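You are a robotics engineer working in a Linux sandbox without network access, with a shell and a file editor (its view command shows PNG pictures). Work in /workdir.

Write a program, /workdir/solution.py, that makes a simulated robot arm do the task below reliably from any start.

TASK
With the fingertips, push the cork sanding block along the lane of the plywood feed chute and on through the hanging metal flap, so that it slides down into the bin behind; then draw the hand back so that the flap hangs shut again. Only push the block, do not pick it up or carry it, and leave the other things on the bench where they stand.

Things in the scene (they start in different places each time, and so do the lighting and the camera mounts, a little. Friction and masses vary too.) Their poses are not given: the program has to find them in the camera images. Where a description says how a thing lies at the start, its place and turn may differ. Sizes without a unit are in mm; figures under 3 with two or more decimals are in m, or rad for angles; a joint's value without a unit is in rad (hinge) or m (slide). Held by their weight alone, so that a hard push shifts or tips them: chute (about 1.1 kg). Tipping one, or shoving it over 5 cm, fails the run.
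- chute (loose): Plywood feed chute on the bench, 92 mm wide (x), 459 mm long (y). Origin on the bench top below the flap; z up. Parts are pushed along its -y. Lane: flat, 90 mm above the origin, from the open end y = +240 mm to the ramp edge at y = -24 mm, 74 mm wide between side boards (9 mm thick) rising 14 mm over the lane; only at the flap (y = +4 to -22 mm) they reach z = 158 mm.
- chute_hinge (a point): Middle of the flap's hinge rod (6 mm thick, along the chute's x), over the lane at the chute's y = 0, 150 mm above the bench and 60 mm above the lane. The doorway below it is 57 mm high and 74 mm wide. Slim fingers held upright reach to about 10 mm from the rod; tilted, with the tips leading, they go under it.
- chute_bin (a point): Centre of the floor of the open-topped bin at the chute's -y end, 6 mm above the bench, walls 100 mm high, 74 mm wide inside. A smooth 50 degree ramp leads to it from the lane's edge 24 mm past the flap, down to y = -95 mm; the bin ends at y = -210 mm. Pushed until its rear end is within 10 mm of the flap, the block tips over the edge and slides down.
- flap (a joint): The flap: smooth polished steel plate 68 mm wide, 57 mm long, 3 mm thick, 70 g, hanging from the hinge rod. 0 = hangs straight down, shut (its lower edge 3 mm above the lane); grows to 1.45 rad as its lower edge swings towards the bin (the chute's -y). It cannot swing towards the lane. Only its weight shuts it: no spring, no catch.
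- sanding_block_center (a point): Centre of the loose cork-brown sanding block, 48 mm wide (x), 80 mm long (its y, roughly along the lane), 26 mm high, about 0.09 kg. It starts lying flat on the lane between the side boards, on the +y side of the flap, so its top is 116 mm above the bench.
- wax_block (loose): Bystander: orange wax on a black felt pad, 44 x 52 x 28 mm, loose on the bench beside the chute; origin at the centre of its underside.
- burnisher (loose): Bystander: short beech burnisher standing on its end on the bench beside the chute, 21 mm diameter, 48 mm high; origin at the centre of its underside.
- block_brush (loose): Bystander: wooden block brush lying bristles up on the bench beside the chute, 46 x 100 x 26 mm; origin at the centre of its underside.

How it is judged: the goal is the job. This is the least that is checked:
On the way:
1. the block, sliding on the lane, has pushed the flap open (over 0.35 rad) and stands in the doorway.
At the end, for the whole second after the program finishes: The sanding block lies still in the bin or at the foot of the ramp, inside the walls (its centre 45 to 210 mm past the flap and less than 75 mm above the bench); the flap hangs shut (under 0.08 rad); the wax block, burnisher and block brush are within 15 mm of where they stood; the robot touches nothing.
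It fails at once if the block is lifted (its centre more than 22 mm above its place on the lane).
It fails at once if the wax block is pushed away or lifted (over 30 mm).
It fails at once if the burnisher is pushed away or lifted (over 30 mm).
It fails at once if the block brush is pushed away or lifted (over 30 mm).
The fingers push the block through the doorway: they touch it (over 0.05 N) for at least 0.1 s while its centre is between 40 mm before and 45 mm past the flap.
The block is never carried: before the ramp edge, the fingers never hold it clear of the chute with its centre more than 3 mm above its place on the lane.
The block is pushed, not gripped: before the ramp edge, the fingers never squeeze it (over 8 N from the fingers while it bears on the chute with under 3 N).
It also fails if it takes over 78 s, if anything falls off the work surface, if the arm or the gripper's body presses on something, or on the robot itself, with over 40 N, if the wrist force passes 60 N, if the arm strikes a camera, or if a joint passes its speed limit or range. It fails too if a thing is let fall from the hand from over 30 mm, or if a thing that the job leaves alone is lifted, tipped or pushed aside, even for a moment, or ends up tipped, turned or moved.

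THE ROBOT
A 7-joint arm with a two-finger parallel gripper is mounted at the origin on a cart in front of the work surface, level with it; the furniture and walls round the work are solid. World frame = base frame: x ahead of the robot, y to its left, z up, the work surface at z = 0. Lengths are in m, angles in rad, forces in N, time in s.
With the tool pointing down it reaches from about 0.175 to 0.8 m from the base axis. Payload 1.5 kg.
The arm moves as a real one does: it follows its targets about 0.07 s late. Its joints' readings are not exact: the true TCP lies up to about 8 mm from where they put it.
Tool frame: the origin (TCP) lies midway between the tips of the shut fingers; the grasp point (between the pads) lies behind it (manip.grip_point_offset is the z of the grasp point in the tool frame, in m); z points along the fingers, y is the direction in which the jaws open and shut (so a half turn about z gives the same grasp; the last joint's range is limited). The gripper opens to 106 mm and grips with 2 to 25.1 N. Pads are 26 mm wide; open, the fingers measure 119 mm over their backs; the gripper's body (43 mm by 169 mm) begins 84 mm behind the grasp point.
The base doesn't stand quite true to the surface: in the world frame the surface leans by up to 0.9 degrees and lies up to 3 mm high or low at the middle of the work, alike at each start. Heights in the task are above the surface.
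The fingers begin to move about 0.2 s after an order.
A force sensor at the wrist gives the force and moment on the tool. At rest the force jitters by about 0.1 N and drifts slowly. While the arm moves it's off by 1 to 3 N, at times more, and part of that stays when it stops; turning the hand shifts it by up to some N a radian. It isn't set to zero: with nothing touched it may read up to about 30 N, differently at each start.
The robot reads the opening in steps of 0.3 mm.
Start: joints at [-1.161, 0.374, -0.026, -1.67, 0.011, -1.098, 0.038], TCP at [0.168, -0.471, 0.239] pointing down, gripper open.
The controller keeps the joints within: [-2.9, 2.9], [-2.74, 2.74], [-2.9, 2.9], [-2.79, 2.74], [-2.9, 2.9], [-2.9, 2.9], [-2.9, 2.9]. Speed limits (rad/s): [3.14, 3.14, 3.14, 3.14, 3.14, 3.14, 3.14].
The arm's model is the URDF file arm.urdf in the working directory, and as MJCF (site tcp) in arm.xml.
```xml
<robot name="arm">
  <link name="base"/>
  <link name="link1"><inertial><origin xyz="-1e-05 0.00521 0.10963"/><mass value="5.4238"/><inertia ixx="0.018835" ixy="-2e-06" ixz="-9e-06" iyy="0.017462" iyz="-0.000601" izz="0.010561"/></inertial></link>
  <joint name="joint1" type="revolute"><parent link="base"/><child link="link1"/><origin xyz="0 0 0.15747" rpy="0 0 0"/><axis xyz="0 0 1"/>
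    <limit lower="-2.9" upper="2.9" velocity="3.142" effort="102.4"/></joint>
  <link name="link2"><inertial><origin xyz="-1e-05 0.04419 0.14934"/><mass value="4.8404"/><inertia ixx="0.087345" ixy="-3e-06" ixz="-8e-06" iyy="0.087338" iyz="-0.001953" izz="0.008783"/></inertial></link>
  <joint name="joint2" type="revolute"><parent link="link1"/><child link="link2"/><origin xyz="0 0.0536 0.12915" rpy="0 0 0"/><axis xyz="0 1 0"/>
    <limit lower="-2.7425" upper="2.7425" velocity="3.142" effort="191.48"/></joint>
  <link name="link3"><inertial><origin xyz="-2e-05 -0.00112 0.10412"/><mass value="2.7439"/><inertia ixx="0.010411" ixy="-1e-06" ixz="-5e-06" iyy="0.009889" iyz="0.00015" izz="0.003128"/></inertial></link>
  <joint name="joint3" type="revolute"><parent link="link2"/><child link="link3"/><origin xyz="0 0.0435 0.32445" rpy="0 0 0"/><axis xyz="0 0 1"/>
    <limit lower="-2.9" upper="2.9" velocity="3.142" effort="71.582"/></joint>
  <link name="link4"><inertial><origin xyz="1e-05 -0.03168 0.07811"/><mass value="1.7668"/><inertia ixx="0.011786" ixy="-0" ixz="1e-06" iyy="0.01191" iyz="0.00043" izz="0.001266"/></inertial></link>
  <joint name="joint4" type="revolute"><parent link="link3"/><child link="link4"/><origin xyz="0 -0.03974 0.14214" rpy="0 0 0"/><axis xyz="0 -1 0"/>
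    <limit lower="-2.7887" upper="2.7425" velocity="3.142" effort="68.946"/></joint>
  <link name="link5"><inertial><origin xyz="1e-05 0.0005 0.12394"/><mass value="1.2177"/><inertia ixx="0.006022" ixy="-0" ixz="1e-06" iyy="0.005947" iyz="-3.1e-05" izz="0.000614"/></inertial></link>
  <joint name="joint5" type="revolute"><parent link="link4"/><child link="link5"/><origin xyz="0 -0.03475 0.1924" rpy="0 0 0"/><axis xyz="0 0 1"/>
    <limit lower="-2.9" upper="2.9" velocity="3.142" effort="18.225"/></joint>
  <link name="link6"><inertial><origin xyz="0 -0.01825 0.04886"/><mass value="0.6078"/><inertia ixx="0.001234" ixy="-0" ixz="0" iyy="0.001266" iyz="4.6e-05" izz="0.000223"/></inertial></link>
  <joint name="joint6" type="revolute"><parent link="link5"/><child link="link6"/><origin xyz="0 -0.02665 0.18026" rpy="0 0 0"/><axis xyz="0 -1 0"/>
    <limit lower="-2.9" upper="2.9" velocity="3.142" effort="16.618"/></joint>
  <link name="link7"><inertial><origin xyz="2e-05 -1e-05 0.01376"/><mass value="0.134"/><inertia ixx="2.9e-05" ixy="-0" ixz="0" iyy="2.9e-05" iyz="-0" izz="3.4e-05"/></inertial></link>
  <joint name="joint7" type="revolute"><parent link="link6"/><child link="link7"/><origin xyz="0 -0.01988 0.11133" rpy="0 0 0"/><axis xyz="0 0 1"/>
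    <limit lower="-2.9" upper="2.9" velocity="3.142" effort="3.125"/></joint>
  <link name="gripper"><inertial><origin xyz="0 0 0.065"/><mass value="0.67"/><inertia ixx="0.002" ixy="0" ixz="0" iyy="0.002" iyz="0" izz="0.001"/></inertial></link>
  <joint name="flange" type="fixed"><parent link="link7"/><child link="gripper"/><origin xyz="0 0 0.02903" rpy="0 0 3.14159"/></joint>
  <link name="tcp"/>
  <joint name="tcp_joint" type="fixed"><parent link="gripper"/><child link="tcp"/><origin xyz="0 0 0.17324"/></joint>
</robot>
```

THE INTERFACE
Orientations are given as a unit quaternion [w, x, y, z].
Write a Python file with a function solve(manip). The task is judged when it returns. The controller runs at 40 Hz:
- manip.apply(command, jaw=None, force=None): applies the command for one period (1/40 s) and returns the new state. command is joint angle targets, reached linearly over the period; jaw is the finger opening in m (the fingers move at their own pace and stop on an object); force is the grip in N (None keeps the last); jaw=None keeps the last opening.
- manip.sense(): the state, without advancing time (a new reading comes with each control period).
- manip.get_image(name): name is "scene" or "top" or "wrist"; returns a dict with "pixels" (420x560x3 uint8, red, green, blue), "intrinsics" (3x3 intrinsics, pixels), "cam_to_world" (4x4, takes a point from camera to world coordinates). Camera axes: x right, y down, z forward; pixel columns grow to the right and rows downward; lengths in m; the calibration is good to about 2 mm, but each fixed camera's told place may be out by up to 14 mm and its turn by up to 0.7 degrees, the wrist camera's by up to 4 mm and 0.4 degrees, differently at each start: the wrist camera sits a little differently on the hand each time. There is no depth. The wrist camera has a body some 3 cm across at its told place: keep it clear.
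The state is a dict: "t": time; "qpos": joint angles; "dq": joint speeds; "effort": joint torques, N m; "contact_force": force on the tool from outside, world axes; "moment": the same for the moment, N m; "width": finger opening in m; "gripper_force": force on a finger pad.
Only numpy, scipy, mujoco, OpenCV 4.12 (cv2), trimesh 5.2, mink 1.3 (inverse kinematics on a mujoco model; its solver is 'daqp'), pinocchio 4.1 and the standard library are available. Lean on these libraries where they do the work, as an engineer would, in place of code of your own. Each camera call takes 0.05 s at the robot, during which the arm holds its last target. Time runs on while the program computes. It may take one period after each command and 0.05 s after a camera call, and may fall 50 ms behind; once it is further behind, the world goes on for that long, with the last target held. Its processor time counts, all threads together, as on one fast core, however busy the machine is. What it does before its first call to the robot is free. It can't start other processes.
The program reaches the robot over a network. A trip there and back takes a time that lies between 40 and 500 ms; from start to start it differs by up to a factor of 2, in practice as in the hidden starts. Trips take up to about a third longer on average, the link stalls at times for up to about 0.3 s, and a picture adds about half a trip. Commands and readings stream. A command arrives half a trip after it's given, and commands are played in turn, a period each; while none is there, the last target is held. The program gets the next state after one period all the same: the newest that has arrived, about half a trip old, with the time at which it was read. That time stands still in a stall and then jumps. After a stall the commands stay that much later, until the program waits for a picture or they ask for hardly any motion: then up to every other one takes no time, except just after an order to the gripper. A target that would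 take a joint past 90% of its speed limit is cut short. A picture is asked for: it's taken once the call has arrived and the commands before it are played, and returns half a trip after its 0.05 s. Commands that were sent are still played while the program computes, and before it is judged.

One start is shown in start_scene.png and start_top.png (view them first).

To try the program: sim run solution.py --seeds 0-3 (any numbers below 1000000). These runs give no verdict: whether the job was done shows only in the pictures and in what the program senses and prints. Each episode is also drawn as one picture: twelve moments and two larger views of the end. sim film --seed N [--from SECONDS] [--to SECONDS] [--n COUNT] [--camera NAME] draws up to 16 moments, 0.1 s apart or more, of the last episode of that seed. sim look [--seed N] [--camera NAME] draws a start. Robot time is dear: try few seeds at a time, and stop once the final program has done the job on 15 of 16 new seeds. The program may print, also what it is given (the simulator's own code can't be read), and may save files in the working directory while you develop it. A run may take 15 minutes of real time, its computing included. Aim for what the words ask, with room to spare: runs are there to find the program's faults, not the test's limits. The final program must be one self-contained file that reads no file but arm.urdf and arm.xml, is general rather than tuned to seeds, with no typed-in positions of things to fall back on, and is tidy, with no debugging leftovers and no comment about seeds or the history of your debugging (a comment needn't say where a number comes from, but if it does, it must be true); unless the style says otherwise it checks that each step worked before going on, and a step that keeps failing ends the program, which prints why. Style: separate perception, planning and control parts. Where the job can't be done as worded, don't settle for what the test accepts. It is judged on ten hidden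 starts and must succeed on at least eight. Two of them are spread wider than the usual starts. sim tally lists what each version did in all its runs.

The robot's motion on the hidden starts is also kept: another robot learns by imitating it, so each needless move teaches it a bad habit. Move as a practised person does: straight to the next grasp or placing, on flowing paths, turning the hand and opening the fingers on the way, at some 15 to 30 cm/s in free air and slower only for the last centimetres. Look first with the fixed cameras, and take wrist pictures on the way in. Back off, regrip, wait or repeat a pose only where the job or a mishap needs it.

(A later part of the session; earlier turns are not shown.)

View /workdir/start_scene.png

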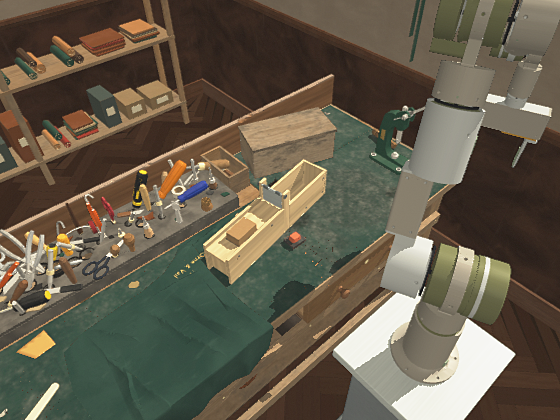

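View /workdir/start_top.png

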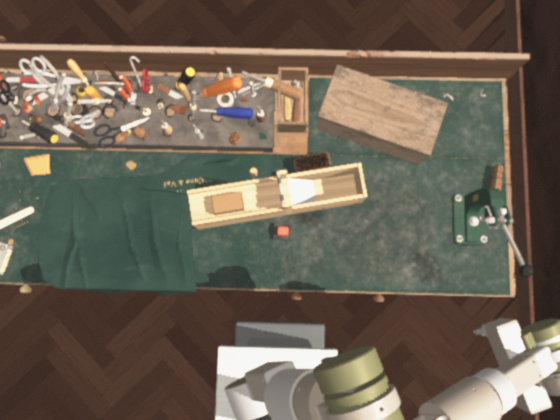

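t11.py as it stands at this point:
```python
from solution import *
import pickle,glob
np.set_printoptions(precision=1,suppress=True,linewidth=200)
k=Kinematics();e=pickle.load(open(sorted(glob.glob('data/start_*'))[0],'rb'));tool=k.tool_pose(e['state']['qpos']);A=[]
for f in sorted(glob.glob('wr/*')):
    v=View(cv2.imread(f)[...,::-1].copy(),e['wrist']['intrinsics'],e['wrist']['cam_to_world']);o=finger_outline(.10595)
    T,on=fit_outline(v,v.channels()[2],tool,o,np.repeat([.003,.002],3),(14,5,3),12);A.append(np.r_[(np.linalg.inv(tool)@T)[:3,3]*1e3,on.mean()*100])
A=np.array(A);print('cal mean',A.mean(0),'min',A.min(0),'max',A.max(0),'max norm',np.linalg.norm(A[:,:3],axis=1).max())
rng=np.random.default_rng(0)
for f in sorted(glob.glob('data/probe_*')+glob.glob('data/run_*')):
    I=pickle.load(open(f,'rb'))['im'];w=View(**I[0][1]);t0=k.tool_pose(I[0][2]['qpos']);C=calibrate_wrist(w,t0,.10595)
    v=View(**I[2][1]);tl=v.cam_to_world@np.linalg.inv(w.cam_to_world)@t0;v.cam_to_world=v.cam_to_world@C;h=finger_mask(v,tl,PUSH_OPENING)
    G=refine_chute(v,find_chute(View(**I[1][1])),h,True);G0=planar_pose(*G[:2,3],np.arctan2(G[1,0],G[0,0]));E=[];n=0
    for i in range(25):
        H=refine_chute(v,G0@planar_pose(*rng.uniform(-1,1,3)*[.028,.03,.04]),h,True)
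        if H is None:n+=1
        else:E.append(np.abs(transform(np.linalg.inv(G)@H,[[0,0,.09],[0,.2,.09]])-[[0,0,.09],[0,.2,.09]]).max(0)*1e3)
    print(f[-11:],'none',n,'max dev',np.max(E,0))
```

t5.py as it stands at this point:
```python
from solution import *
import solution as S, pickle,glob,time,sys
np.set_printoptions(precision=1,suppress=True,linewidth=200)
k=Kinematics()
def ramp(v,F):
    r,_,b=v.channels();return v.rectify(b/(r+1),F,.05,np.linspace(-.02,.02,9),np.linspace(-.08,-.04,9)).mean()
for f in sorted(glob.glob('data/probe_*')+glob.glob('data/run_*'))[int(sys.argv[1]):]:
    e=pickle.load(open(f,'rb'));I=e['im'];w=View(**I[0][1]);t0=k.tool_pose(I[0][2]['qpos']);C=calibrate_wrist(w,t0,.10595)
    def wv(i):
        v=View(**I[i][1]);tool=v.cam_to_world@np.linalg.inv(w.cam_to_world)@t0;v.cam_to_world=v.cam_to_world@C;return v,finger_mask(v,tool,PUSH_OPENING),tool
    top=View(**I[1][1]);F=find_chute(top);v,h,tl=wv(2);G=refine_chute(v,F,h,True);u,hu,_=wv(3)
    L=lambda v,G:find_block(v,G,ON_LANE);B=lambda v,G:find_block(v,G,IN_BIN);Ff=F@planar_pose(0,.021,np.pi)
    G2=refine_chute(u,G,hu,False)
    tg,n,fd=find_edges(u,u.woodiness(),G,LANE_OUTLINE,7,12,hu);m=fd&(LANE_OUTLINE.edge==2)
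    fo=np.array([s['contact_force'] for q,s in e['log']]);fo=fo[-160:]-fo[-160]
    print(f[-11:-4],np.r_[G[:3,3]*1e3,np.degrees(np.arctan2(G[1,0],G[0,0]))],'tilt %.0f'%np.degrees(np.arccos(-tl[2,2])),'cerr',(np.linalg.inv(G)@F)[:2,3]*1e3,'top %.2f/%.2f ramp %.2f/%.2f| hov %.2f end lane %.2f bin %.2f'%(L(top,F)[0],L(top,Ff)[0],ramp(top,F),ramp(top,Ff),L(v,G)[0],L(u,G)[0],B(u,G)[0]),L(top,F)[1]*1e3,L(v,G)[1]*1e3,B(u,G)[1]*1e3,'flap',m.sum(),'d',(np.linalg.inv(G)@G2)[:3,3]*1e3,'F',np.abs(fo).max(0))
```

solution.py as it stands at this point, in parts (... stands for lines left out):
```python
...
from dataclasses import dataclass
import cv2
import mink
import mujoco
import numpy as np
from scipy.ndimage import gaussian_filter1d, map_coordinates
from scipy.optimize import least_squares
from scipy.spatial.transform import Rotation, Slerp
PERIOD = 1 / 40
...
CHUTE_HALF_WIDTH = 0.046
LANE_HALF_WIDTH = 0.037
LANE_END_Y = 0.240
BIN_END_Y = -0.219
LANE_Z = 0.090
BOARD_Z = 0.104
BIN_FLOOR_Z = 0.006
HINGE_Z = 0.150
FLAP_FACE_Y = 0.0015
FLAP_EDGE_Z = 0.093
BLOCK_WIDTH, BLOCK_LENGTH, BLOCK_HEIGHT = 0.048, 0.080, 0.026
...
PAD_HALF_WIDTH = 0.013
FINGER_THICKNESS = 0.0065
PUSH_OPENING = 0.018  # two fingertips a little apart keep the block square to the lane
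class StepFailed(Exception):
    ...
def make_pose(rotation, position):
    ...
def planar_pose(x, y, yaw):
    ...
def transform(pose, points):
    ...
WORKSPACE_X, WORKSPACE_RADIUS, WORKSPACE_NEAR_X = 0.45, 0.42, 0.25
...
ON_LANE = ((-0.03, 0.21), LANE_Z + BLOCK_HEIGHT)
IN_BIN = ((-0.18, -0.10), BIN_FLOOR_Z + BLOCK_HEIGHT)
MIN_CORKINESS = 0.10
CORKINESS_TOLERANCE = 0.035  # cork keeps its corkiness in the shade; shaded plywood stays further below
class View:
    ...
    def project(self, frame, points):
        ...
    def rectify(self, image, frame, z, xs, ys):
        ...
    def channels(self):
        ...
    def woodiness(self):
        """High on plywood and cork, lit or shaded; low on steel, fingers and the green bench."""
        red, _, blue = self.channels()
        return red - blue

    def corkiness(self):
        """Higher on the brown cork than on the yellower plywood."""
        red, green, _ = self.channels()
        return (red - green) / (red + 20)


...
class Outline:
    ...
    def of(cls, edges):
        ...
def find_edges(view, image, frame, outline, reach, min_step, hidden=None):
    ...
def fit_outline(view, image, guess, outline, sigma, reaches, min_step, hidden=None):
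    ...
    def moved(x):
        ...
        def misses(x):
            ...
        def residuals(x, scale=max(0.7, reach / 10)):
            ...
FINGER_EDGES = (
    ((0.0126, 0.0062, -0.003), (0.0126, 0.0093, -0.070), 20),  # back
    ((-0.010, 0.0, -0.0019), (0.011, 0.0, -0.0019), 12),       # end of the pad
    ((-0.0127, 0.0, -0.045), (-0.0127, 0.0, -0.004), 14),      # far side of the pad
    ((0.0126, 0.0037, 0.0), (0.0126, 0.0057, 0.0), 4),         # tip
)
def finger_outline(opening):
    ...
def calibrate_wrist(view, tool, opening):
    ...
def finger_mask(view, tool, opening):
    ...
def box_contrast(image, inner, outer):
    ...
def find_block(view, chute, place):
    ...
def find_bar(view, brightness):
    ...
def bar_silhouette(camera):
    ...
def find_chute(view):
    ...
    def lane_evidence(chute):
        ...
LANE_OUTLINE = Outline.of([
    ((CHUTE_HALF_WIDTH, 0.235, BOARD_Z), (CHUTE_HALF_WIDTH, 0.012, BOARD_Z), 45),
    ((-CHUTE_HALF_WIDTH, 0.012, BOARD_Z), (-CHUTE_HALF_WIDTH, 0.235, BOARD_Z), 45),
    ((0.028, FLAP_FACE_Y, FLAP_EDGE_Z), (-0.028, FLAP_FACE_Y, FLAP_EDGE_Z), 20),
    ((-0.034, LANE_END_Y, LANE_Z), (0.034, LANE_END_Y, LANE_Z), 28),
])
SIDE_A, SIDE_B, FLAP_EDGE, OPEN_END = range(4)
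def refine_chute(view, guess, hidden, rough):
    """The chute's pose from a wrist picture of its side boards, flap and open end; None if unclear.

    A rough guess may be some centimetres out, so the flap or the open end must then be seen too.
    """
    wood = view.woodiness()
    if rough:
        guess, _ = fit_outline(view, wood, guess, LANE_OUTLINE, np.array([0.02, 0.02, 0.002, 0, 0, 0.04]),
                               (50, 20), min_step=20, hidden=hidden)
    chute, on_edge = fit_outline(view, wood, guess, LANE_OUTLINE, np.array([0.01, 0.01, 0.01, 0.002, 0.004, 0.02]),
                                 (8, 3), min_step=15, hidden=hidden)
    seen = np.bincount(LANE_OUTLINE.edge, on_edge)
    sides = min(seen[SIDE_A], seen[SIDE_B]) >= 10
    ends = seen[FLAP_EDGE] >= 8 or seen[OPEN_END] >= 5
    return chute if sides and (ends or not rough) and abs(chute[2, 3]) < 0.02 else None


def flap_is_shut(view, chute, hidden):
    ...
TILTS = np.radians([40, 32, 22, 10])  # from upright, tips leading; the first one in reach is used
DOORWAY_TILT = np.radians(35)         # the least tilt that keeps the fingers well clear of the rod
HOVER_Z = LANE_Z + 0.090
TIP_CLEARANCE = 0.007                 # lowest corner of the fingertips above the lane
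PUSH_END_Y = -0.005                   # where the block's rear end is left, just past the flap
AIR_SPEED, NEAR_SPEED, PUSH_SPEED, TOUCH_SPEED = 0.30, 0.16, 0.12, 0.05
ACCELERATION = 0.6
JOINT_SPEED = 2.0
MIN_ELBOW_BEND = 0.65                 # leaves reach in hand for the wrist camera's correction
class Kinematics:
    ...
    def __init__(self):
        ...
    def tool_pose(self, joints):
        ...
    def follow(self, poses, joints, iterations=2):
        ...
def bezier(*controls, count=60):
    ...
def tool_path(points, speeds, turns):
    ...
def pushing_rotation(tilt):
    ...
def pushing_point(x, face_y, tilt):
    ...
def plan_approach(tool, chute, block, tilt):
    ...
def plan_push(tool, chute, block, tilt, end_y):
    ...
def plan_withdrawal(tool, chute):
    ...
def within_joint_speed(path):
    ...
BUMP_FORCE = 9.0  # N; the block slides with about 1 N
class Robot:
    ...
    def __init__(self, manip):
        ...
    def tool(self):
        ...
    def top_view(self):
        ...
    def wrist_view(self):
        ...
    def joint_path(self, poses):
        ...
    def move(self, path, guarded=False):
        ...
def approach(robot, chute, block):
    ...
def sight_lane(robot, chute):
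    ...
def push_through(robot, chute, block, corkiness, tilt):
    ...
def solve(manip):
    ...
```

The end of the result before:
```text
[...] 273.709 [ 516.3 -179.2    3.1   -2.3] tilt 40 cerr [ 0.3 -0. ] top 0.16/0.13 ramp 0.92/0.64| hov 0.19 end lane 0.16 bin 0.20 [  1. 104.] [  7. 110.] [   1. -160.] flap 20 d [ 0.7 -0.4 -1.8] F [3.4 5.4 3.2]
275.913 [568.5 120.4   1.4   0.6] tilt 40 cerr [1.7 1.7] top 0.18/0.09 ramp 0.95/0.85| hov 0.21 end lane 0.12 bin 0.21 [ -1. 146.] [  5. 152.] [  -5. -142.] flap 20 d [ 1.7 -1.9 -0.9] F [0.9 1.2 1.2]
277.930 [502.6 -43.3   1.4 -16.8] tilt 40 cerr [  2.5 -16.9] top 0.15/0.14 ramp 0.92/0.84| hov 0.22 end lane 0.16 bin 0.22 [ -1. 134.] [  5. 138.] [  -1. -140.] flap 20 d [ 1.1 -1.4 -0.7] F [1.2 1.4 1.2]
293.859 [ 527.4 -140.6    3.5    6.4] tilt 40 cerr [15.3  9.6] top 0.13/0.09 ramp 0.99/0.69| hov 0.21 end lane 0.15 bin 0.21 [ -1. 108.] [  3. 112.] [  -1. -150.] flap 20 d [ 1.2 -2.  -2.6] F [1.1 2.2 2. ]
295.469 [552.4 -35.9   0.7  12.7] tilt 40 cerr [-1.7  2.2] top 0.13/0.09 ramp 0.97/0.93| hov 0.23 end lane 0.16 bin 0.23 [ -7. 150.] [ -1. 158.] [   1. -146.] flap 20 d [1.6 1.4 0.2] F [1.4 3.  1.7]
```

```bash
cd /workdir; cat > t12.py <<'E'
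from solution import *
import pickle,glob
np.set_printoptions(precision=1,suppress=True,linewidth=200)
k=Kinematics();rng=np.random.default_rng(0)
e=pickle.load(open(glob.glob('data/run_*273.709*')[0],'rb'));I=e['im'];w=View(**I[0][1]);t0=k.tool_pose(I[0][2]['qpos']);C=calibrate_wrist(w,t0,.10595)
v=View(**I[2][1]);tl=v.cam_to_world@np.linalg.inv(w.cam_to_world)@t0;v.cam_to_world=v.cam_to_world@C;h=finger_mask(v,tl,PUSH_OPENING)
G=refine_chute(v,find_chute(View(**I[1][1])),h,True);G0=planar_pose(*G[:2,3],np.arctan2(G[1,0],G[0,0]));im=cv2.resize(v.pixels[...,::-1],None,fx=2,fy=2)
for i in range(40):
    p=rng.uniform(-1,1,3)*[.028,.03,.04];H=refine_chute(v,G0@planar_pose(*p),h,True)
    if H is None or np.abs((np.linalg.inv(G)@H)[:3,3]).max()>.003:
        print(p*1e3,None if H is None else (np.linalg.inv(G)@H)[:3,3]*1e3)
        if H is not None:B=H
for H,c in ((G,(255,0,0)),(B,(0,0,255))):
    for p in v.project(H,LANE_OUTLINE.points): cv2.circle(im,tuple((p*2).round().astype(int)),2,c,-1)
cv2.imwrite('pics/m_w.png',np.hstack([im[:,250:870],cv2.cvtColor(cv2.resize(np.clip(v.woodiness()*2+40,0,255).astype(np.uint8),None,fx=2,fy=2),cv2.COLOR_GRAY2BGR)[:,250:870]]))
L=e['log'];f0=L[-160][1]['contact_force']
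for q,s in L[-160::4]: print(round(s['t'],2),(np.linalg.inv(G)@k.tool_pose(s['qpos']))[:3,3]*1e3,G[:3,:3].T@(s['contact_force']-f0))
E
python t12.py
```

View /workdir/pics/m_w.png

```text
[-27.1  18.8  33. ] [  4.5 -18.1 -21.7]
[ 6.  13.8  3.5] [  4.5 -18.1 -21.7]
[ 24.4  19.  -39.8] [-0.  53.8 -0.7]
[ 20.  -28.   18.4] [  4.5 -18.1 -21.7]
[-18.2  21.8   3.3] [  4.6 -18.  -21.6]
[-21.   10.2  11.8] [  4.5 -18.1 -21.7]
[26.9 11.1 12. ] [-0.  53.8 -0.7]
[ 10.6  -6.7 -29.2] [  4.5 -18.1 -21.7]
[ 12.4   1.5 -15.2] [  4.6 -18.  -21.6]
[-0.8 23.4 34.7] [-0.  53.8 -0.7]
[ -8.    4.3 -14.3] [  4.6 -18.  -21.6]
[ 21.9 -16.4   9.9] [  4.5 -18.1 -21.7]
[-23.3  20.   23. ] [  4.5 -18.1 -21.7]
[ 16.6 -16.2 -35.8] [  4.5 -18.1 -21.7]
[  4.5 -12.1  13.8] [  4.6 -18.  -21.6]
[-16.8  26.5 -10.8] [  4.6 -18.  -21.6]
[-22.1   7.7  34.2] [  4.5 -18.1 -21.7]
[-3.3 27.3 -0. ] [-0.  53.8 -0.7]
[25.1 -2.4 20.6] [  4.5 -18.1 -21.7]
[-0.1  1.8 22.9] [  4.5 -18.1 -21.6]
[-4.8 14.1 16.9] [  4.5 -18.1 -21.7]
[ 24.2 -23.1  18.3] [  4.5 -18.1 -21.7]
[ 23.9  28.1 -38.8] [-0.  53.8 -0.7]
[20.4 28.9 36.6] [-0.  53.8 -0.7]
[-19.7  28.4  31.2] [  4.5 -18.1 -21.7]
[ 18.1  -1.2 -21.4] [  4.5 -18.1 -21.7]
[ 16.9  25.4 -18.7] [-0.  53.8 -0.7]
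[-25.7  13.9   9.1] [  4.5 -18.1 -21.7]
[-26.4  13.2 -38.7] [  4.5 -18.1 -21.7]
[14.4  0.8 34.3] [  4.5 -18.1 -21.7]
3.7 [-60.5  88.3 212.6] [0. 0. 0.]
3.79 [-49.  107.4 205.1] [ 2.   5.2 -1.5]
3.9 [-52.2  98.1 210.3] [ 1.1 -0.8  1.8]
4.93 [ -1.3 171.4 177.4] [-0.1  0.4  1.2]
5.0 [ -1.3 171.5 177.3] [0.  0.5 1. ]
5.12 [ -1.3 171.6 177.2] [0.1 0.4 1.1]
5.23 [ -1.3 171.6 177.1] [0.  0.4 1.1]
5.33 [ -1.3 171.6 177.1] [-0.2  0.5  1. ]
5.43 [ -1.2 171.6 176.9] [-0.   0.4  1.1]
5.53 [ -0.3 172.5 173.9] [-0.4  0.6  1.4]
5.63 [  1.7 175.  164.7] [-0.3  0.8  1.6]
5.72 [  3.6 177.8 151.1] [-0.1  0.2  0.7]
5.81 [  4.9 179.9 137.3] [-0.   0.6  1.1]
5.92 [  7.7 181.2 120.5] [0.8 0.6 1. ]
6.04 [  6.6 175.5 104.8] [-0.2  1.1 -0.6]
6.13 [  6.9 166.1 104.6] [ 0.3 -0.1  1.2]
6.23 [  7.  161.1 105.2] [0.4 0.5 1. ]
6.29 [  7.  158.6 105.4] [-0.2  0.9  0.8]
6.43 [  6.6 150.7 105.4] [-0.3  1.1  1.2]
6.54 [  6.2 139.8 105.3] [-0.2  0.9  0.4]
6.62 [  4.9 129.  105.9] [-0.2 -0.3  1.5]
6.72 [  5.5 121.9 105.3] [-0.1  1.6  1.3]
6.83 [  4.1 105.9 105.7] [0.4 0.4 1. ]
6.92 [  4.   95.8 105.5] [-0.3  1.1  1.4]
7.03 [  3.6  83.7 105.6] [0.1 1.3 0.8]
7.14 [  3.   69.8 105.6] [-0.4  1.3  1.7]
7.23 [  2.4  58.9 105.5] [-0.1  1.5  1.2]
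7.34 [  1.8  45.7 105.5] [-0.   1.3  1.4]
7.43 [  1.2  34.6 105.5] [0.6 1.3 1.6]
7.53 [  0.5  23.3 105.6] [0.5 0.8 1.5]
7.63 [ -0.1  16.4 105.5] [-0.2  0.2  1.2]
7.7 [  0.3  14.1 105.3] [0.2 1.  1.2]
7.83 [  0.1   8.  105.4] [0.  0.6 0.8]
7.94 [ -0.1   5.2 105.3] [-0.   0.9  1. ]
8.03 [ -0.    5.1 105.4] [0.  0.8 1. ]
8.14 [ -0.6   6.2 105.8] [0.6 0.4 0.9]
8.24 [ -1.9  12.8 107.7] [-0.5  0.8  0.7]
8.31 [ -1.2  21.  111.3] [0.5 0.2 0.9]
8.42 [ -0.1  36.8 120. ] [0.2 0.6 0.9]
8.53 [ -0.3  50.7 130.7] [-0.3 -0.   0.1]
```

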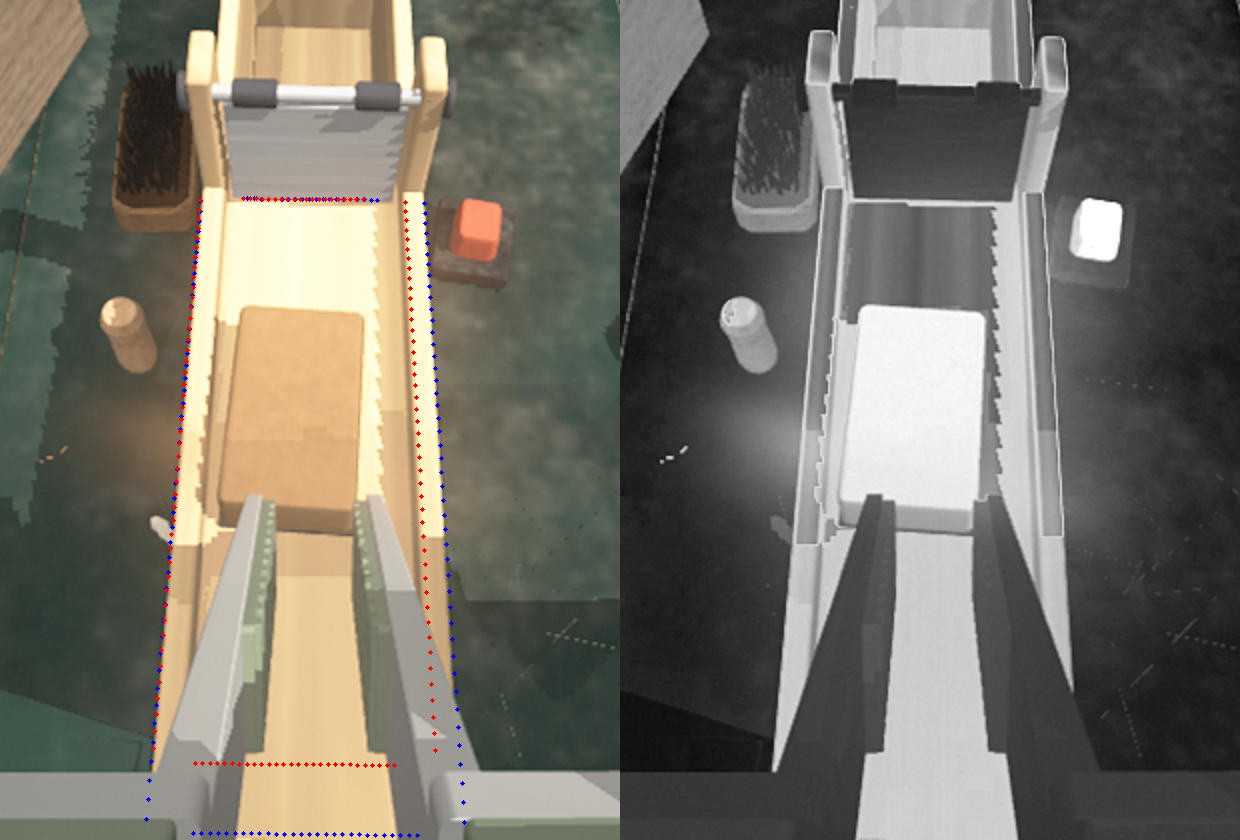

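```bash
cd /workdir; python - <<'E'
s=open('solution.py').read()
s=s.replace('''        """High on plywood and cork, lit or shaded; low on steel, fingers and the green bench."""
        red, _, blue = self.channels()
        return red - blue
''','''        """Evenly high on plywood and cork, shaded, lit or overexposed; low on steel, fingers and bench."""
        red, _, blue = self.channels()
        return np.minimum(red - blue + 4 * np.maximum(red - 235, 0), 80)
''').replace("(red - green) / (red + 20)","(red - green) / (red + 5)").replace("abs(chute[2, 3]) < 0.02","abs(chute[2, 3]) < 0.015")
open('solution.py','w').write(s)
E
python t11.py; python t5.py 0; python t10.py | tail -1
cat > t13.py <<'E'
from solution import *
import pickle,glob
np.set_printoptions(precision=1,suppress=True,linewidth=170)
GT={509:[(.19,1.92),(.04,-1.23)],530:[(.21,2.66),(.04,-.79)],438:[(.188,-.04),(.04,1.57)],532:[(.186,1.9),(.04,-.64)]}
k=Kinematics()
for f in sorted(glob.glob('data/probe_*'))[:4]:
    e=pickle.load(open(f,'rb'));I=e['im'];w=View(**I[0][1]);t0=k.tool_pose(I[0][2]['qpos']);C=calibrate_wrist(w,t0,.10595)
    v=View(**I[2][1]);tool=v.cam_to_world@np.linalg.inv(w.cam_to_world)@t0;v.cam_to_world=v.cam_to_world@C;h=finger_mask(v,tool,PUSH_OPENING)
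    P=transform(e['G'],[(0,y,.09+z*1e-3) for y,z in GT[int(e['G'][0,3]*1e3)]])
    print('true lane minus estimate',(transform(np.linalg.inv(refine_chute(v,e['F'],h,True)),P)[:,2]-.09)*1e3)
E
python t13.py
```

```text
cal mean [-1.   0.5  0.5 95.3] min [-4.4 -2.7 -2.7 85. ] max [ 2.5  3.2  4.6 99. ] max norm 5.211293393007142
696.858.pkl none 0 max dev [0. 0. 0.]
700.881.pkl none 0 max dev [0.1 0.1 0.8]
701.310.pkl none 0 max dev [0. 0. 0.]
704.157.pkl none 0 max dev [0.1 4.6 0.9]
924.670.pkl none 0 max dev [0. 0. 0.]
927.510.pkl none 0 max dev [0.1 0.  0.1]
930.772.pkl none 0 max dev [0. 0. 0.]
937.012.pkl none 0 max dev [0.  0.6 0.5]
945.561.pkl none 0 max dev [0. 0. 0.]
963.152.pkl none 0 max dev [0. 0. 0.]
168.686.pkl none 0 max dev [0. 0. 0.]
271.433.pkl none 0 max dev [0. 0. 0.]
273.709.pkl none 0 max dev [0. 0. 0.]
275.913.pkl none 0 max dev [0. 0. 0.]
277.930.pkl none 0 max dev [0. 0. 0.]
293.859.pkl none 0 max dev [0. 0. 0.]
295.469.pkl none 0 max dev [0. 0. 0.]
696.858 [529.4 -67.9   0.5 -15.2] tilt 40 cerr [13.6 16.2] top 0.20/0.07 ramp 0.91/0.84| hov 0.23 end lane 0.07 bin 0.23 [ -5. 140.] [  1. 152.] [   3. -148.] flap 20 d [ 1.8  0.7 -0.3] F [1.3 1.8 6.1]
700.881 [438.9 -95.7   1.6   1.8] tilt 40 cerr [ 3.6 -5.6] top 0.18/0.08 ramp 0.96/0.74| hov 0.22 end lane 0.13 bin 0.22 [ -9. 124.] [ -5. 128.] [   1. -140.] flap 20 d [ 1.  -2.  -1.7] F [1.6 2.6 7.7]
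701.310 [532.8 -13.    2.6 -15.2] tilt 40 cerr [-11.1   5.5] top 0.16/0.02 ramp 0.96/0.78| hov 0.22 end lane 0.06 bin 0.23 [ -3. 118.] [  1. 124.] [  -1. -140.] flap 20 d [ 1.1 -1.6 -2.4] F [1.3 1.9 6.4]
704.157 [508.8 163.9  -0.7  14.5] tilt 40 cerr [-3.5 21.8] top 0.21/0.14 ramp 0.93/0.77| hov 0.25 end lane 0.09 bin 0.24 [ -7. 122.] [ -3. 128.] [  -1. -162.] flap 20 d [ 1.2 -2.5 -0.7] F [2.1 1.9 7.1]
924.670 [489.8  57.7   2.4 -12.9] tilt 40 cerr [-1.9  8.1] top 0.20/0.09 ramp 0.97/0.65| hov 0.24 end lane 0.16 bin 0.24 [ -5. 102.] [ -1. 108.] [   1. -140.] flap 20 d [ 0.8 -1.6 -2.5] F [2.1 1.8 1.4]
927.510 [470.1   1.3   1.3   8.9] tilt 40 cerr [ 5.9 -1.7] top 0.18/0.06 ramp 0.95/0.73| hov 0.26 end lane 0.06 bin 0.26 [ -1. 122.] [  5. 126.] [   1. -168.] flap 20 d [ 1.1 -1.6 -2.4] F [1.4 1.5 2.5]
930.772 [556.2 -56.4   0.5   8.4] tilt 40 cerr [19.1 14.6] top 0.17/0.14 ramp 0.93/0.92| hov 0.21 end lane 0.14 bin 0.22 [ -5. 158.] [  3. 166.] [   1. -146.] flap 20 d [ 1.7  2.7 -0.1] F [0.9 1.5 1.7]
937.012 [500.6 -20.5   0.7 -17.3] tilt 40 cerr [-13.4   1.3] top 0.18/0.15 ramp 0.90/0.86| hov 0.23 end lane 0.16 bin 0.23 [-11. 156.] [ -5. 164.] [   1. -162.] flap 20 d [ 1.7  1.1 -0.8] F [1.  1.7 1.4]
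945.561 [474.4 -18.9   0.4 -12.1] tilt 40 cerr [ 2.4 13.8] top 0.19/0.07 ramp 0.99/0.67| hov 0.22 end lane 0.07 bin 0.22 [ -9. 110.] [ -1. 114.] [   5. -140.] flap 20 d [ 1.2 -2.  -1.2] F [0.9 1.8 2.1]
963.152 [541.8  88.8   0.3  -9.3] tilt 22 cerr [15.  15.3] top 0.19/0.09 ramp 0.97/0.84| hov 0.22 end lane 0.14 bin 0.21 [-11. 158.] [ -5. 164.] [   1. -148.] flap 20 d [ 2.  -1.8  0.1] F [1.9 1.2 1.1]
168.686 [500.6 -19.9   1.2 -17.3] tilt 40 cerr [-13.2   0.7] top 0.18/0.15 ramp 0.90/0.86| hov 0.23 end lane 0.23 bin 0.16 [-11. 156.] [ -5. 164.] [  15. -182.] flap 0 d [ 1.3 -0.  -1.1] F [0.8 1.4 1.7]
271.433 [480.  -99.7   1.1  -8.1] tilt 40 cerr [5.7 1.5] top 0.21/0.16 ramp 0.98/0.90| hov 0.21 end lane 0.15 bin 0.20 [ -3. 148.] [ -1. 154.] [   3. -154.] flap 20 d [ 1.5  2.  -0.2] F [1.1 1.5 1.4]
273.709 [ 516.3 -180.4    1.5   -2.4] tilt 40 cerr [0.3 1.2] top 0.17/0.14 ramp 0.92/0.64| hov 0.20 end lane 0.17 bin 0.22 [  1. 104.] [  7. 110.] [   1. -160.] flap 20 d [ 0.8  0.8 -0.4] F [3.4 5.4 3.2]
275.913 [568.6 116.3   0.3   0.5] tilt 40 cerr [1.7 5.8] top 0.19/0.10 ramp 0.95/0.85| hov 0.23 end lane 0.14 bin 0.23 [ -1. 146.] [  5. 156.] [  -5. -138.] flap 20 d [ 1.8  2.  -0.1] F [0.9 1.2 1.2]
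277.930 [502.5 -43.5   2.1 -16.8] tilt 40 cerr [  2.5 -16.6] top 0.16/0.15 ramp 0.92/0.84| hov 0.23 end lane 0.17 bin 0.24 [ -1. 134.] [  5. 138.] [  -1. -140.] flap 20 d [ 1.1 -1.5 -1.7] F [1.2 1.4 1.2]
293.859 [ 527.6 -140.7    3.4    6.5] tilt 40 cerr [15.2  9.6] top 0.14/0.10 ramp 0.99/0.69| hov 0.23 end lane 0.17 bin 0.23 [ -1. 108.] [  3. 112.] [  -1. -150.] flap 20 d [ 1.1 -2.1 -3. ] F [1.1 2.2 2. ]
295.469 [552.5 -36.1   0.4  12.7] tilt 40 cerr [-1.7  2.4] top 0.14/0.10 ramp 0.97/0.93| hov 0.25 end lane 0.18 bin 0.25 [ -7. 150.] [ -1. 158.] [   1. -144.] flap 20 d [1.6 1.4 0.1] F [1.4 3.  1.7]
[ 408. -197.  -19.  -11.   94.   14.   12.  104.  109.] [590. 146.  17.   3. 166.  22.  61. 152. 265.]
true lane minus estimate [1.5 1.8]
true lane minus estimate [-1.6 -0.8]
true lane minus estimate [-0.7 -0.6]
true lane minus estimate [0.1 1.1]
```

```bash
cd /workdir; sim run solution.py --seeds 1000-1007 | grep -v drawn
```

```text
seed 1000: ran (10.54 s, 0.08 s of it while the program computed)
  peaks (forces smoothed over 0.04 s; joint_speed as a share of its limit): {'wrist_N': 1.19, 'joint_speed': 0.54}
  printed:
    Done: the block is in the bin and the flap hangs shut.
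seed 1001: ran (10.04 s, 0.07 s of it while the program computed)
  peaks (forces smoothed over 0.04 s; joint_speed as a share of its limit): {'wrist_N': 4.03, 'joint_speed': 0.58}
  printed:
    Done: the block is in the bin and the flap hangs shut.
seed 1002: ran (10.7 s, 0.08 s of it while the program computed)
  peaks (forces smoothed over 0.04 s; joint_speed as a share of its limit): {'wrist_N': 3.58, 'joint_speed': 0.56}
  printed:
    Done: the block is in the bin and the flap hangs shut.
seed 1003: ran (11.95 s, 0.09 s of it while the program computed)
  peaks (forces smoothed over 0.04 s; joint_speed as a share of its limit): {'wrist_N': 1.9, 'joint_speed': 0.51}
  printed:
    Done: the block is in the bin and the flap hangs shut.
seed 1004: ran (11.29 s, 0.06 s of it while the program computed)
  peaks (forces smoothed over 0.04 s; joint_speed as a share of its limit): {'wrist_N': 2.28, 'joint_speed': 0.58}
  printed:
    Done: the block is in the bin and the flap hangs shut.
seed 1005: ran (11.02 s, 0.07 s of it while the program computed)
  peaks (forces smoothed over 0.04 s; joint_speed as a share of its limit): {'wrist_N': 1.33, 'joint_speed': 0.54}
  printed:
    Done: the block is in the bin and the flap hangs shut.
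seed 1006: ran (11.43 s, 0.05 s of it while the program computed)
  peaks (forces smoothed over 0.04 s; joint_speed as a share of its limit): {'wrist_N': 1.63, 'joint_speed': 0.57}
  printed:
    Done: the block is in the bin and the flap hangs shut.
seed 1007: ran (11.18 s, 0.07 s of it while the program computed)
  peaks (forces smoothed over 0.04 s; joint_speed as a share of its limit): {'wrist_N': 1.18, 'joint_speed': 0.49}
  printed:
    Done: the block is in the bin and the flap hangs shut.
8 run
```

```bash
cd /workdir; sim run solution.py --seeds 1008-1015 | grep -v drawn; python - <<'E'
import cv2,glob,numpy as np
T=[]
for s in range(1000,1016):
    im=cv2.imread(glob.glob(f'pics/film_*_{s}.png')[0]);T.append(im[675:,100:500])
T=[cv2.resize(t,None,fx=.62,fy=.62,interpolation=cv2.INTER_AREA) for t in T]
cv2.imwrite('pics/m_w.png',np.vstack([np.hstack(T[i:i+8]) for i in (0,8)]))
E
sim film --seed 1012 --from 1 --n 16 --camera top; sim tally | tail -15
```

View /workdir/pics/m_w.png

```text
seed 1008: ran (11.96 s, 0.07 s of it while the program computed)
  peaks (forces smoothed over 0.04 s; joint_speed as a share of its limit): {'wrist_N': 1.82, 'joint_speed': 0.61}
  printed:
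    Done: the block is in the bin and the flap hangs shut.
seed 1009: ran (12.33 s, 0.07 s of it while the program computed)
  peaks (forces smoothed over 0.04 s; joint_speed as a share of its limit): {'wrist_N': 2.86, 'joint_speed': 0.49}
  printed:
    Done: the block is in the bin and the flap hangs shut.
seed 1010: ran (11.82 s)
  peaks (forces smoothed over 0.04 s; joint_speed as a share of its limit): {'wrist_N': 2.18, 'joint_speed': 0.61}
  printed:
    Done: the block is in the bin and the flap hangs shut.
seed 1011: ran (11.37 s, 0.07 s of it while the program computed)
  peaks (forces smoothed over 0.04 s; joint_speed as a share of its limit): {'wrist_N': 2.59, 'joint_speed': 0.49}
  printed:
    Done: the block is in the bin and the flap hangs shut.
seed 1012: ran (11.32 s, 0.11 s of it while the program computed)
  peaks (forces smoothed over 0.04 s; joint_speed as a share of its limit): {'wrist_N': 5.09, 'joint_speed': 0.54}
  printed:
    Done: the block is in the bin and the flap hangs shut.
seed 1013: ran (10.67 s, 0.06 s of it while the program computed)
  peaks (forces smoothed over 0.04 s; joint_speed as a share of its limit): {'wrist_N': 1.58, 'joint_speed': 0.52}
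  printed:
    Done: the block is in the bin and the flap hangs shut.
seed 1014: ran (10.7 s, 0.07 s of it while the program computed)
  peaks (forces smoothed over 0.04 s; joint_speed as a share of its limit): {'wrist_N': 1.75, 'joint_speed': 0.53}
  printed:
    Done: the block is in the bin and the flap hangs shut.
seed 1015: ran (11.73 s, 0.08 s of it while the program computed)
  peaks (forces smoothed over 0.04 s; joint_speed as a share of its limit): {'wrist_N': 1.23, 'joint_speed': 0.49}
  printed:
    Done: the block is in the bin and the flap hangs shut.
8 run
picture: /workdir/pics/part_1_1012.png
version 1, grab.py: 8 runs, on seeds 0-7; peak wrist force 0 N, highest fall 0 mm, largest shift of a thing to be left alone 0 mm
version 2, dev0.py: 4 runs, on seeds 0-3; peak wrist force 2 N, highest fall 0 mm, largest shift of a thing to be left alone 0 mm
version 3, probe.py: 4 runs, on seeds 1-4; peak wrist force 8 N, highest fall 17 mm, largest shift of a thing to be left alone 0 mm
version 4, rec.py: 6 runs, on seeds 8-13; peak wrist force 4 N, highest fall 21 mm, largest shift of a thing to be left alone 0 mm
version 5, short.py: 1 runs, on seeds 11; peak wrist force 2 N, highest fall 20 mm, largest shift of a thing to be left alone 0 mm
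version 6, solution.py: 8 runs, on seeds 100-107; peak wrist force 4 N, highest fall 19 mm, largest shift of a thing to be left alone 0 mm
version 7, rec.py: 2 runs, on seeds 100,106; peak wrist force 2 N, highest fall 0 mm, largest shift of a thing to be left alone 0 mm
version 8, rec.py: 6 runs, on seeds 100,106,208,214,234,265; peak wrist force 6 N, highest fall 19 mm, largest shift of a thing to be left alone 0 mm
version 9, solution.py as it stands: 16 runs, on seeds 1000-1015; peak wrist force 5 N, highest fall 21 mm, largest shift of a thing to be left alone 0 mm
```

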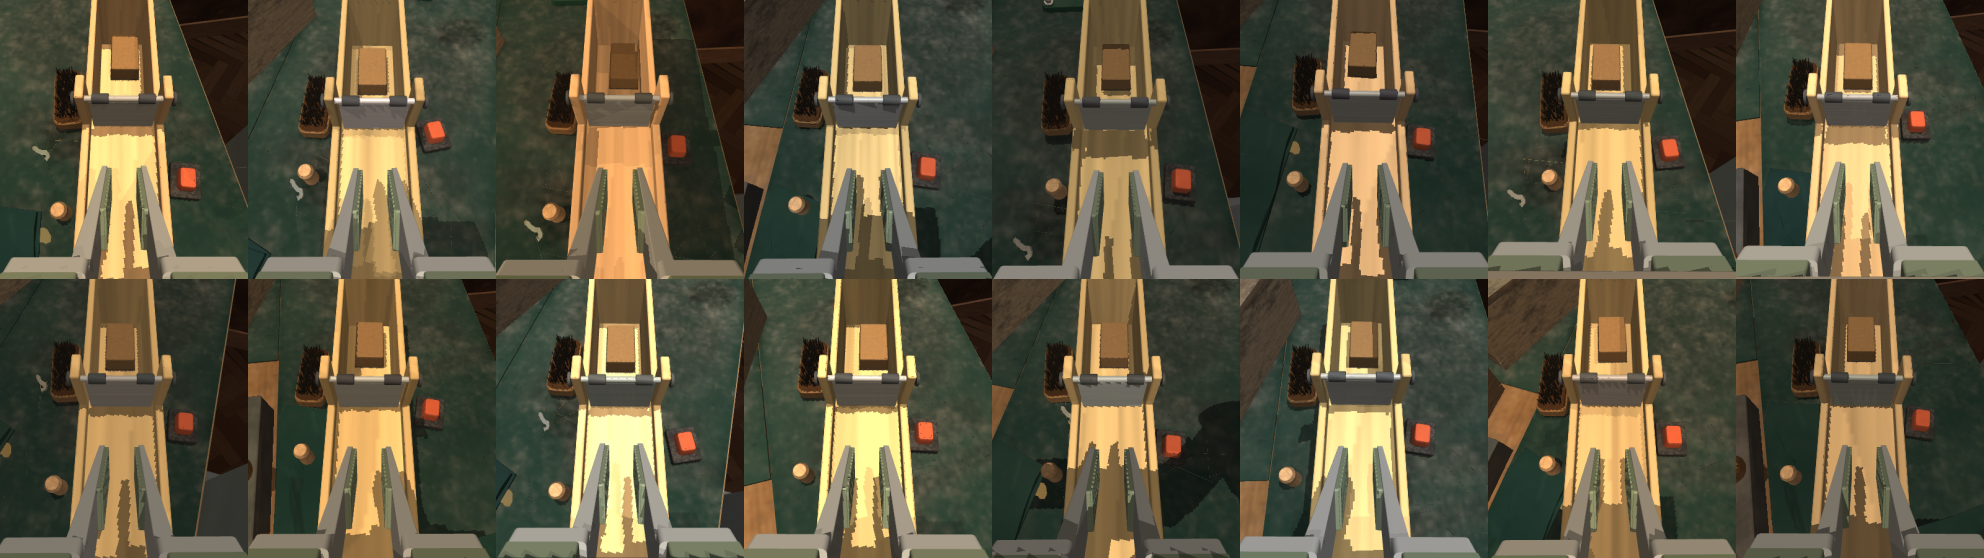

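View /workdir/pics/part_1_1012.png

```bash
cd /workdir; mkdir -p dev; mv t*.py m*.py grab.py dev0.py probe.py rec.py short.py data tops wr dev/; rm -rf __pycache__; ls; grep -n -i "seed\|pickle\|debug" solution.py; sed -n '/^def find_bar/,/^LANE_OUTLINE/p' solution.py; sim tally | tail -1
```

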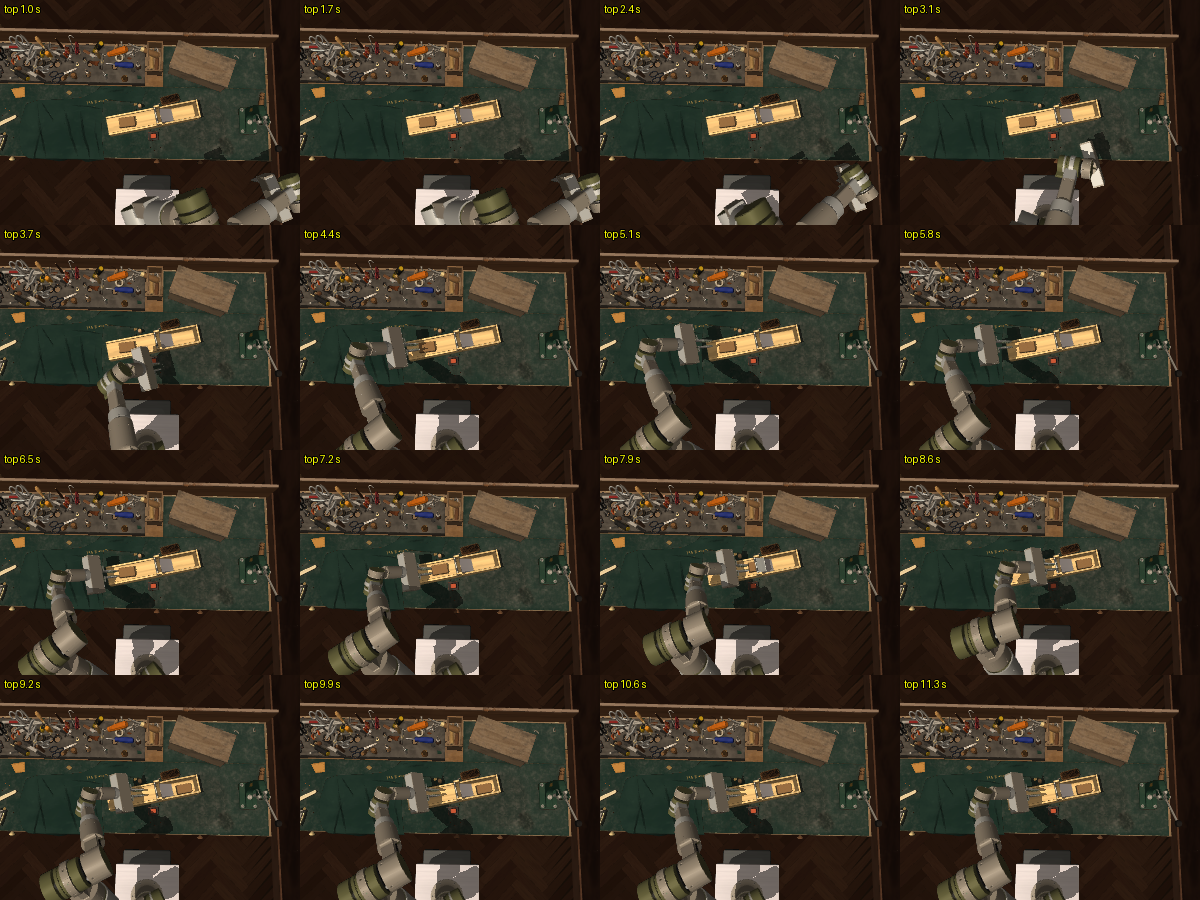

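```text
arm.urdf
arm.xml
dev
pics
solution.py
start_scene.png
start_top.png
def find_bar(view, brightness):
    """Frame at the middle of the brightest chute-sized bar in front of the arm, y along it."""
    step = 0.007
    grid = np.arange(-0.7, 0.7, step)
    size = [2 * int(half / step) + 1 for half in (CHUTE_HALF_WIDTH, (LANE_END_Y - BIN_END_Y) / 2)]
    in_reach = np.hypot(grid[:, None], grid) < WORKSPACE_RADIUS
    best, middle = -np.inf, None
    for yaw in np.radians(np.arange(-90, 90, 3)):
        frame = planar_pose(WORKSPACE_X, 0, yaw)
        ahead = WORKSPACE_X + grid * np.cos(yaw) - grid[:, None] * np.sin(yaw) > WORKSPACE_NEAR_X
        plan = view.rectify(brightness, frame, BOARD_Z, grid, grid)
        contrast = box_contrast(plan, size, (size[0] + 10, size[1] + 8))
        _, peak, _, (i, j) = cv2.minMaxLoc(contrast, (in_reach & ahead).astype(np.uint8))
        if peak > best:
            best, middle = peak, frame @ planar_pose(grid[i], grid[j], 0)
    if best < 50:
        raise StepFailed("the top camera does not see the chute")
    return middle


def bar_silhouette(camera):
    """The chute's outline from a camera position above it: a wall that faces the camera shows its foot."""
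    w, length = CHUTE_HALF_WIDTH, (LANE_END_Y - BIN_END_Y) / 2
    edges = []
    for side in (1, -1):
        z = 0.0 if side * camera[0] > w else BOARD_Z
        edges += [((side * w, side * length, z), (side * w, -side * length, z), 40),
                  ((-side * w, side * length, BOARD_Z), (side * w, side * length, BOARD_Z), 12)]
    return Outline.of(edges)


def find_chute(view):
    """Rough pose of the chute from above."""
    red, green, blue = view.channels()
    middle = find_bar(view, red)
    plywood = np.minimum(red, 200) + np.clip(red - blue, 0, 50)  # high in the shade as well as in glare
    outline = bar_silhouette((np.linalg.inv(middle) @ view.cam_to_world)[:3, 3])
    middle, _ = fit_outline(view, plywood, middle, outline, np.array([0.015, 0.015, 0, 0, 0, 0.05]),
                            (16, 8, 4), min_step=12)

    def lane_evidence(chute):
        """Cork on the lane, a grey ramp and a dark hinge tell which end is which."""
        across = np.linspace(-0.024, 0.024, 25)
        ramp = view.rectify((green - blue) / (green + 1), chute, 0.05, across, np.linspace(-0.08, -0.04, 9))
        hinge = view.rectify(red / 255, chute, HINGE_Z, across, np.linspace(-0.006, 0.006, 7))
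        return find_block(view, chute, ON_LANE)[0] - np.median(ramp) - 0.5 * hinge.min(axis=0).mean()

    shift = planar_pose(0, -(LANE_END_Y + BIN_END_Y) / 2, 0)
    return max((middle @ planar_pose(0, 0, turn) @ shift for turn in (0, np.pi)), key=lane_evidence)


LANE_OUTLINE = Outline.of([
version 9, solution.py as it stands: 16 runs, on seeds 1000-1015; peak wrist force 5 N, highest fall 21 mm, largest shift of a thing to be left alone 0 mm
```

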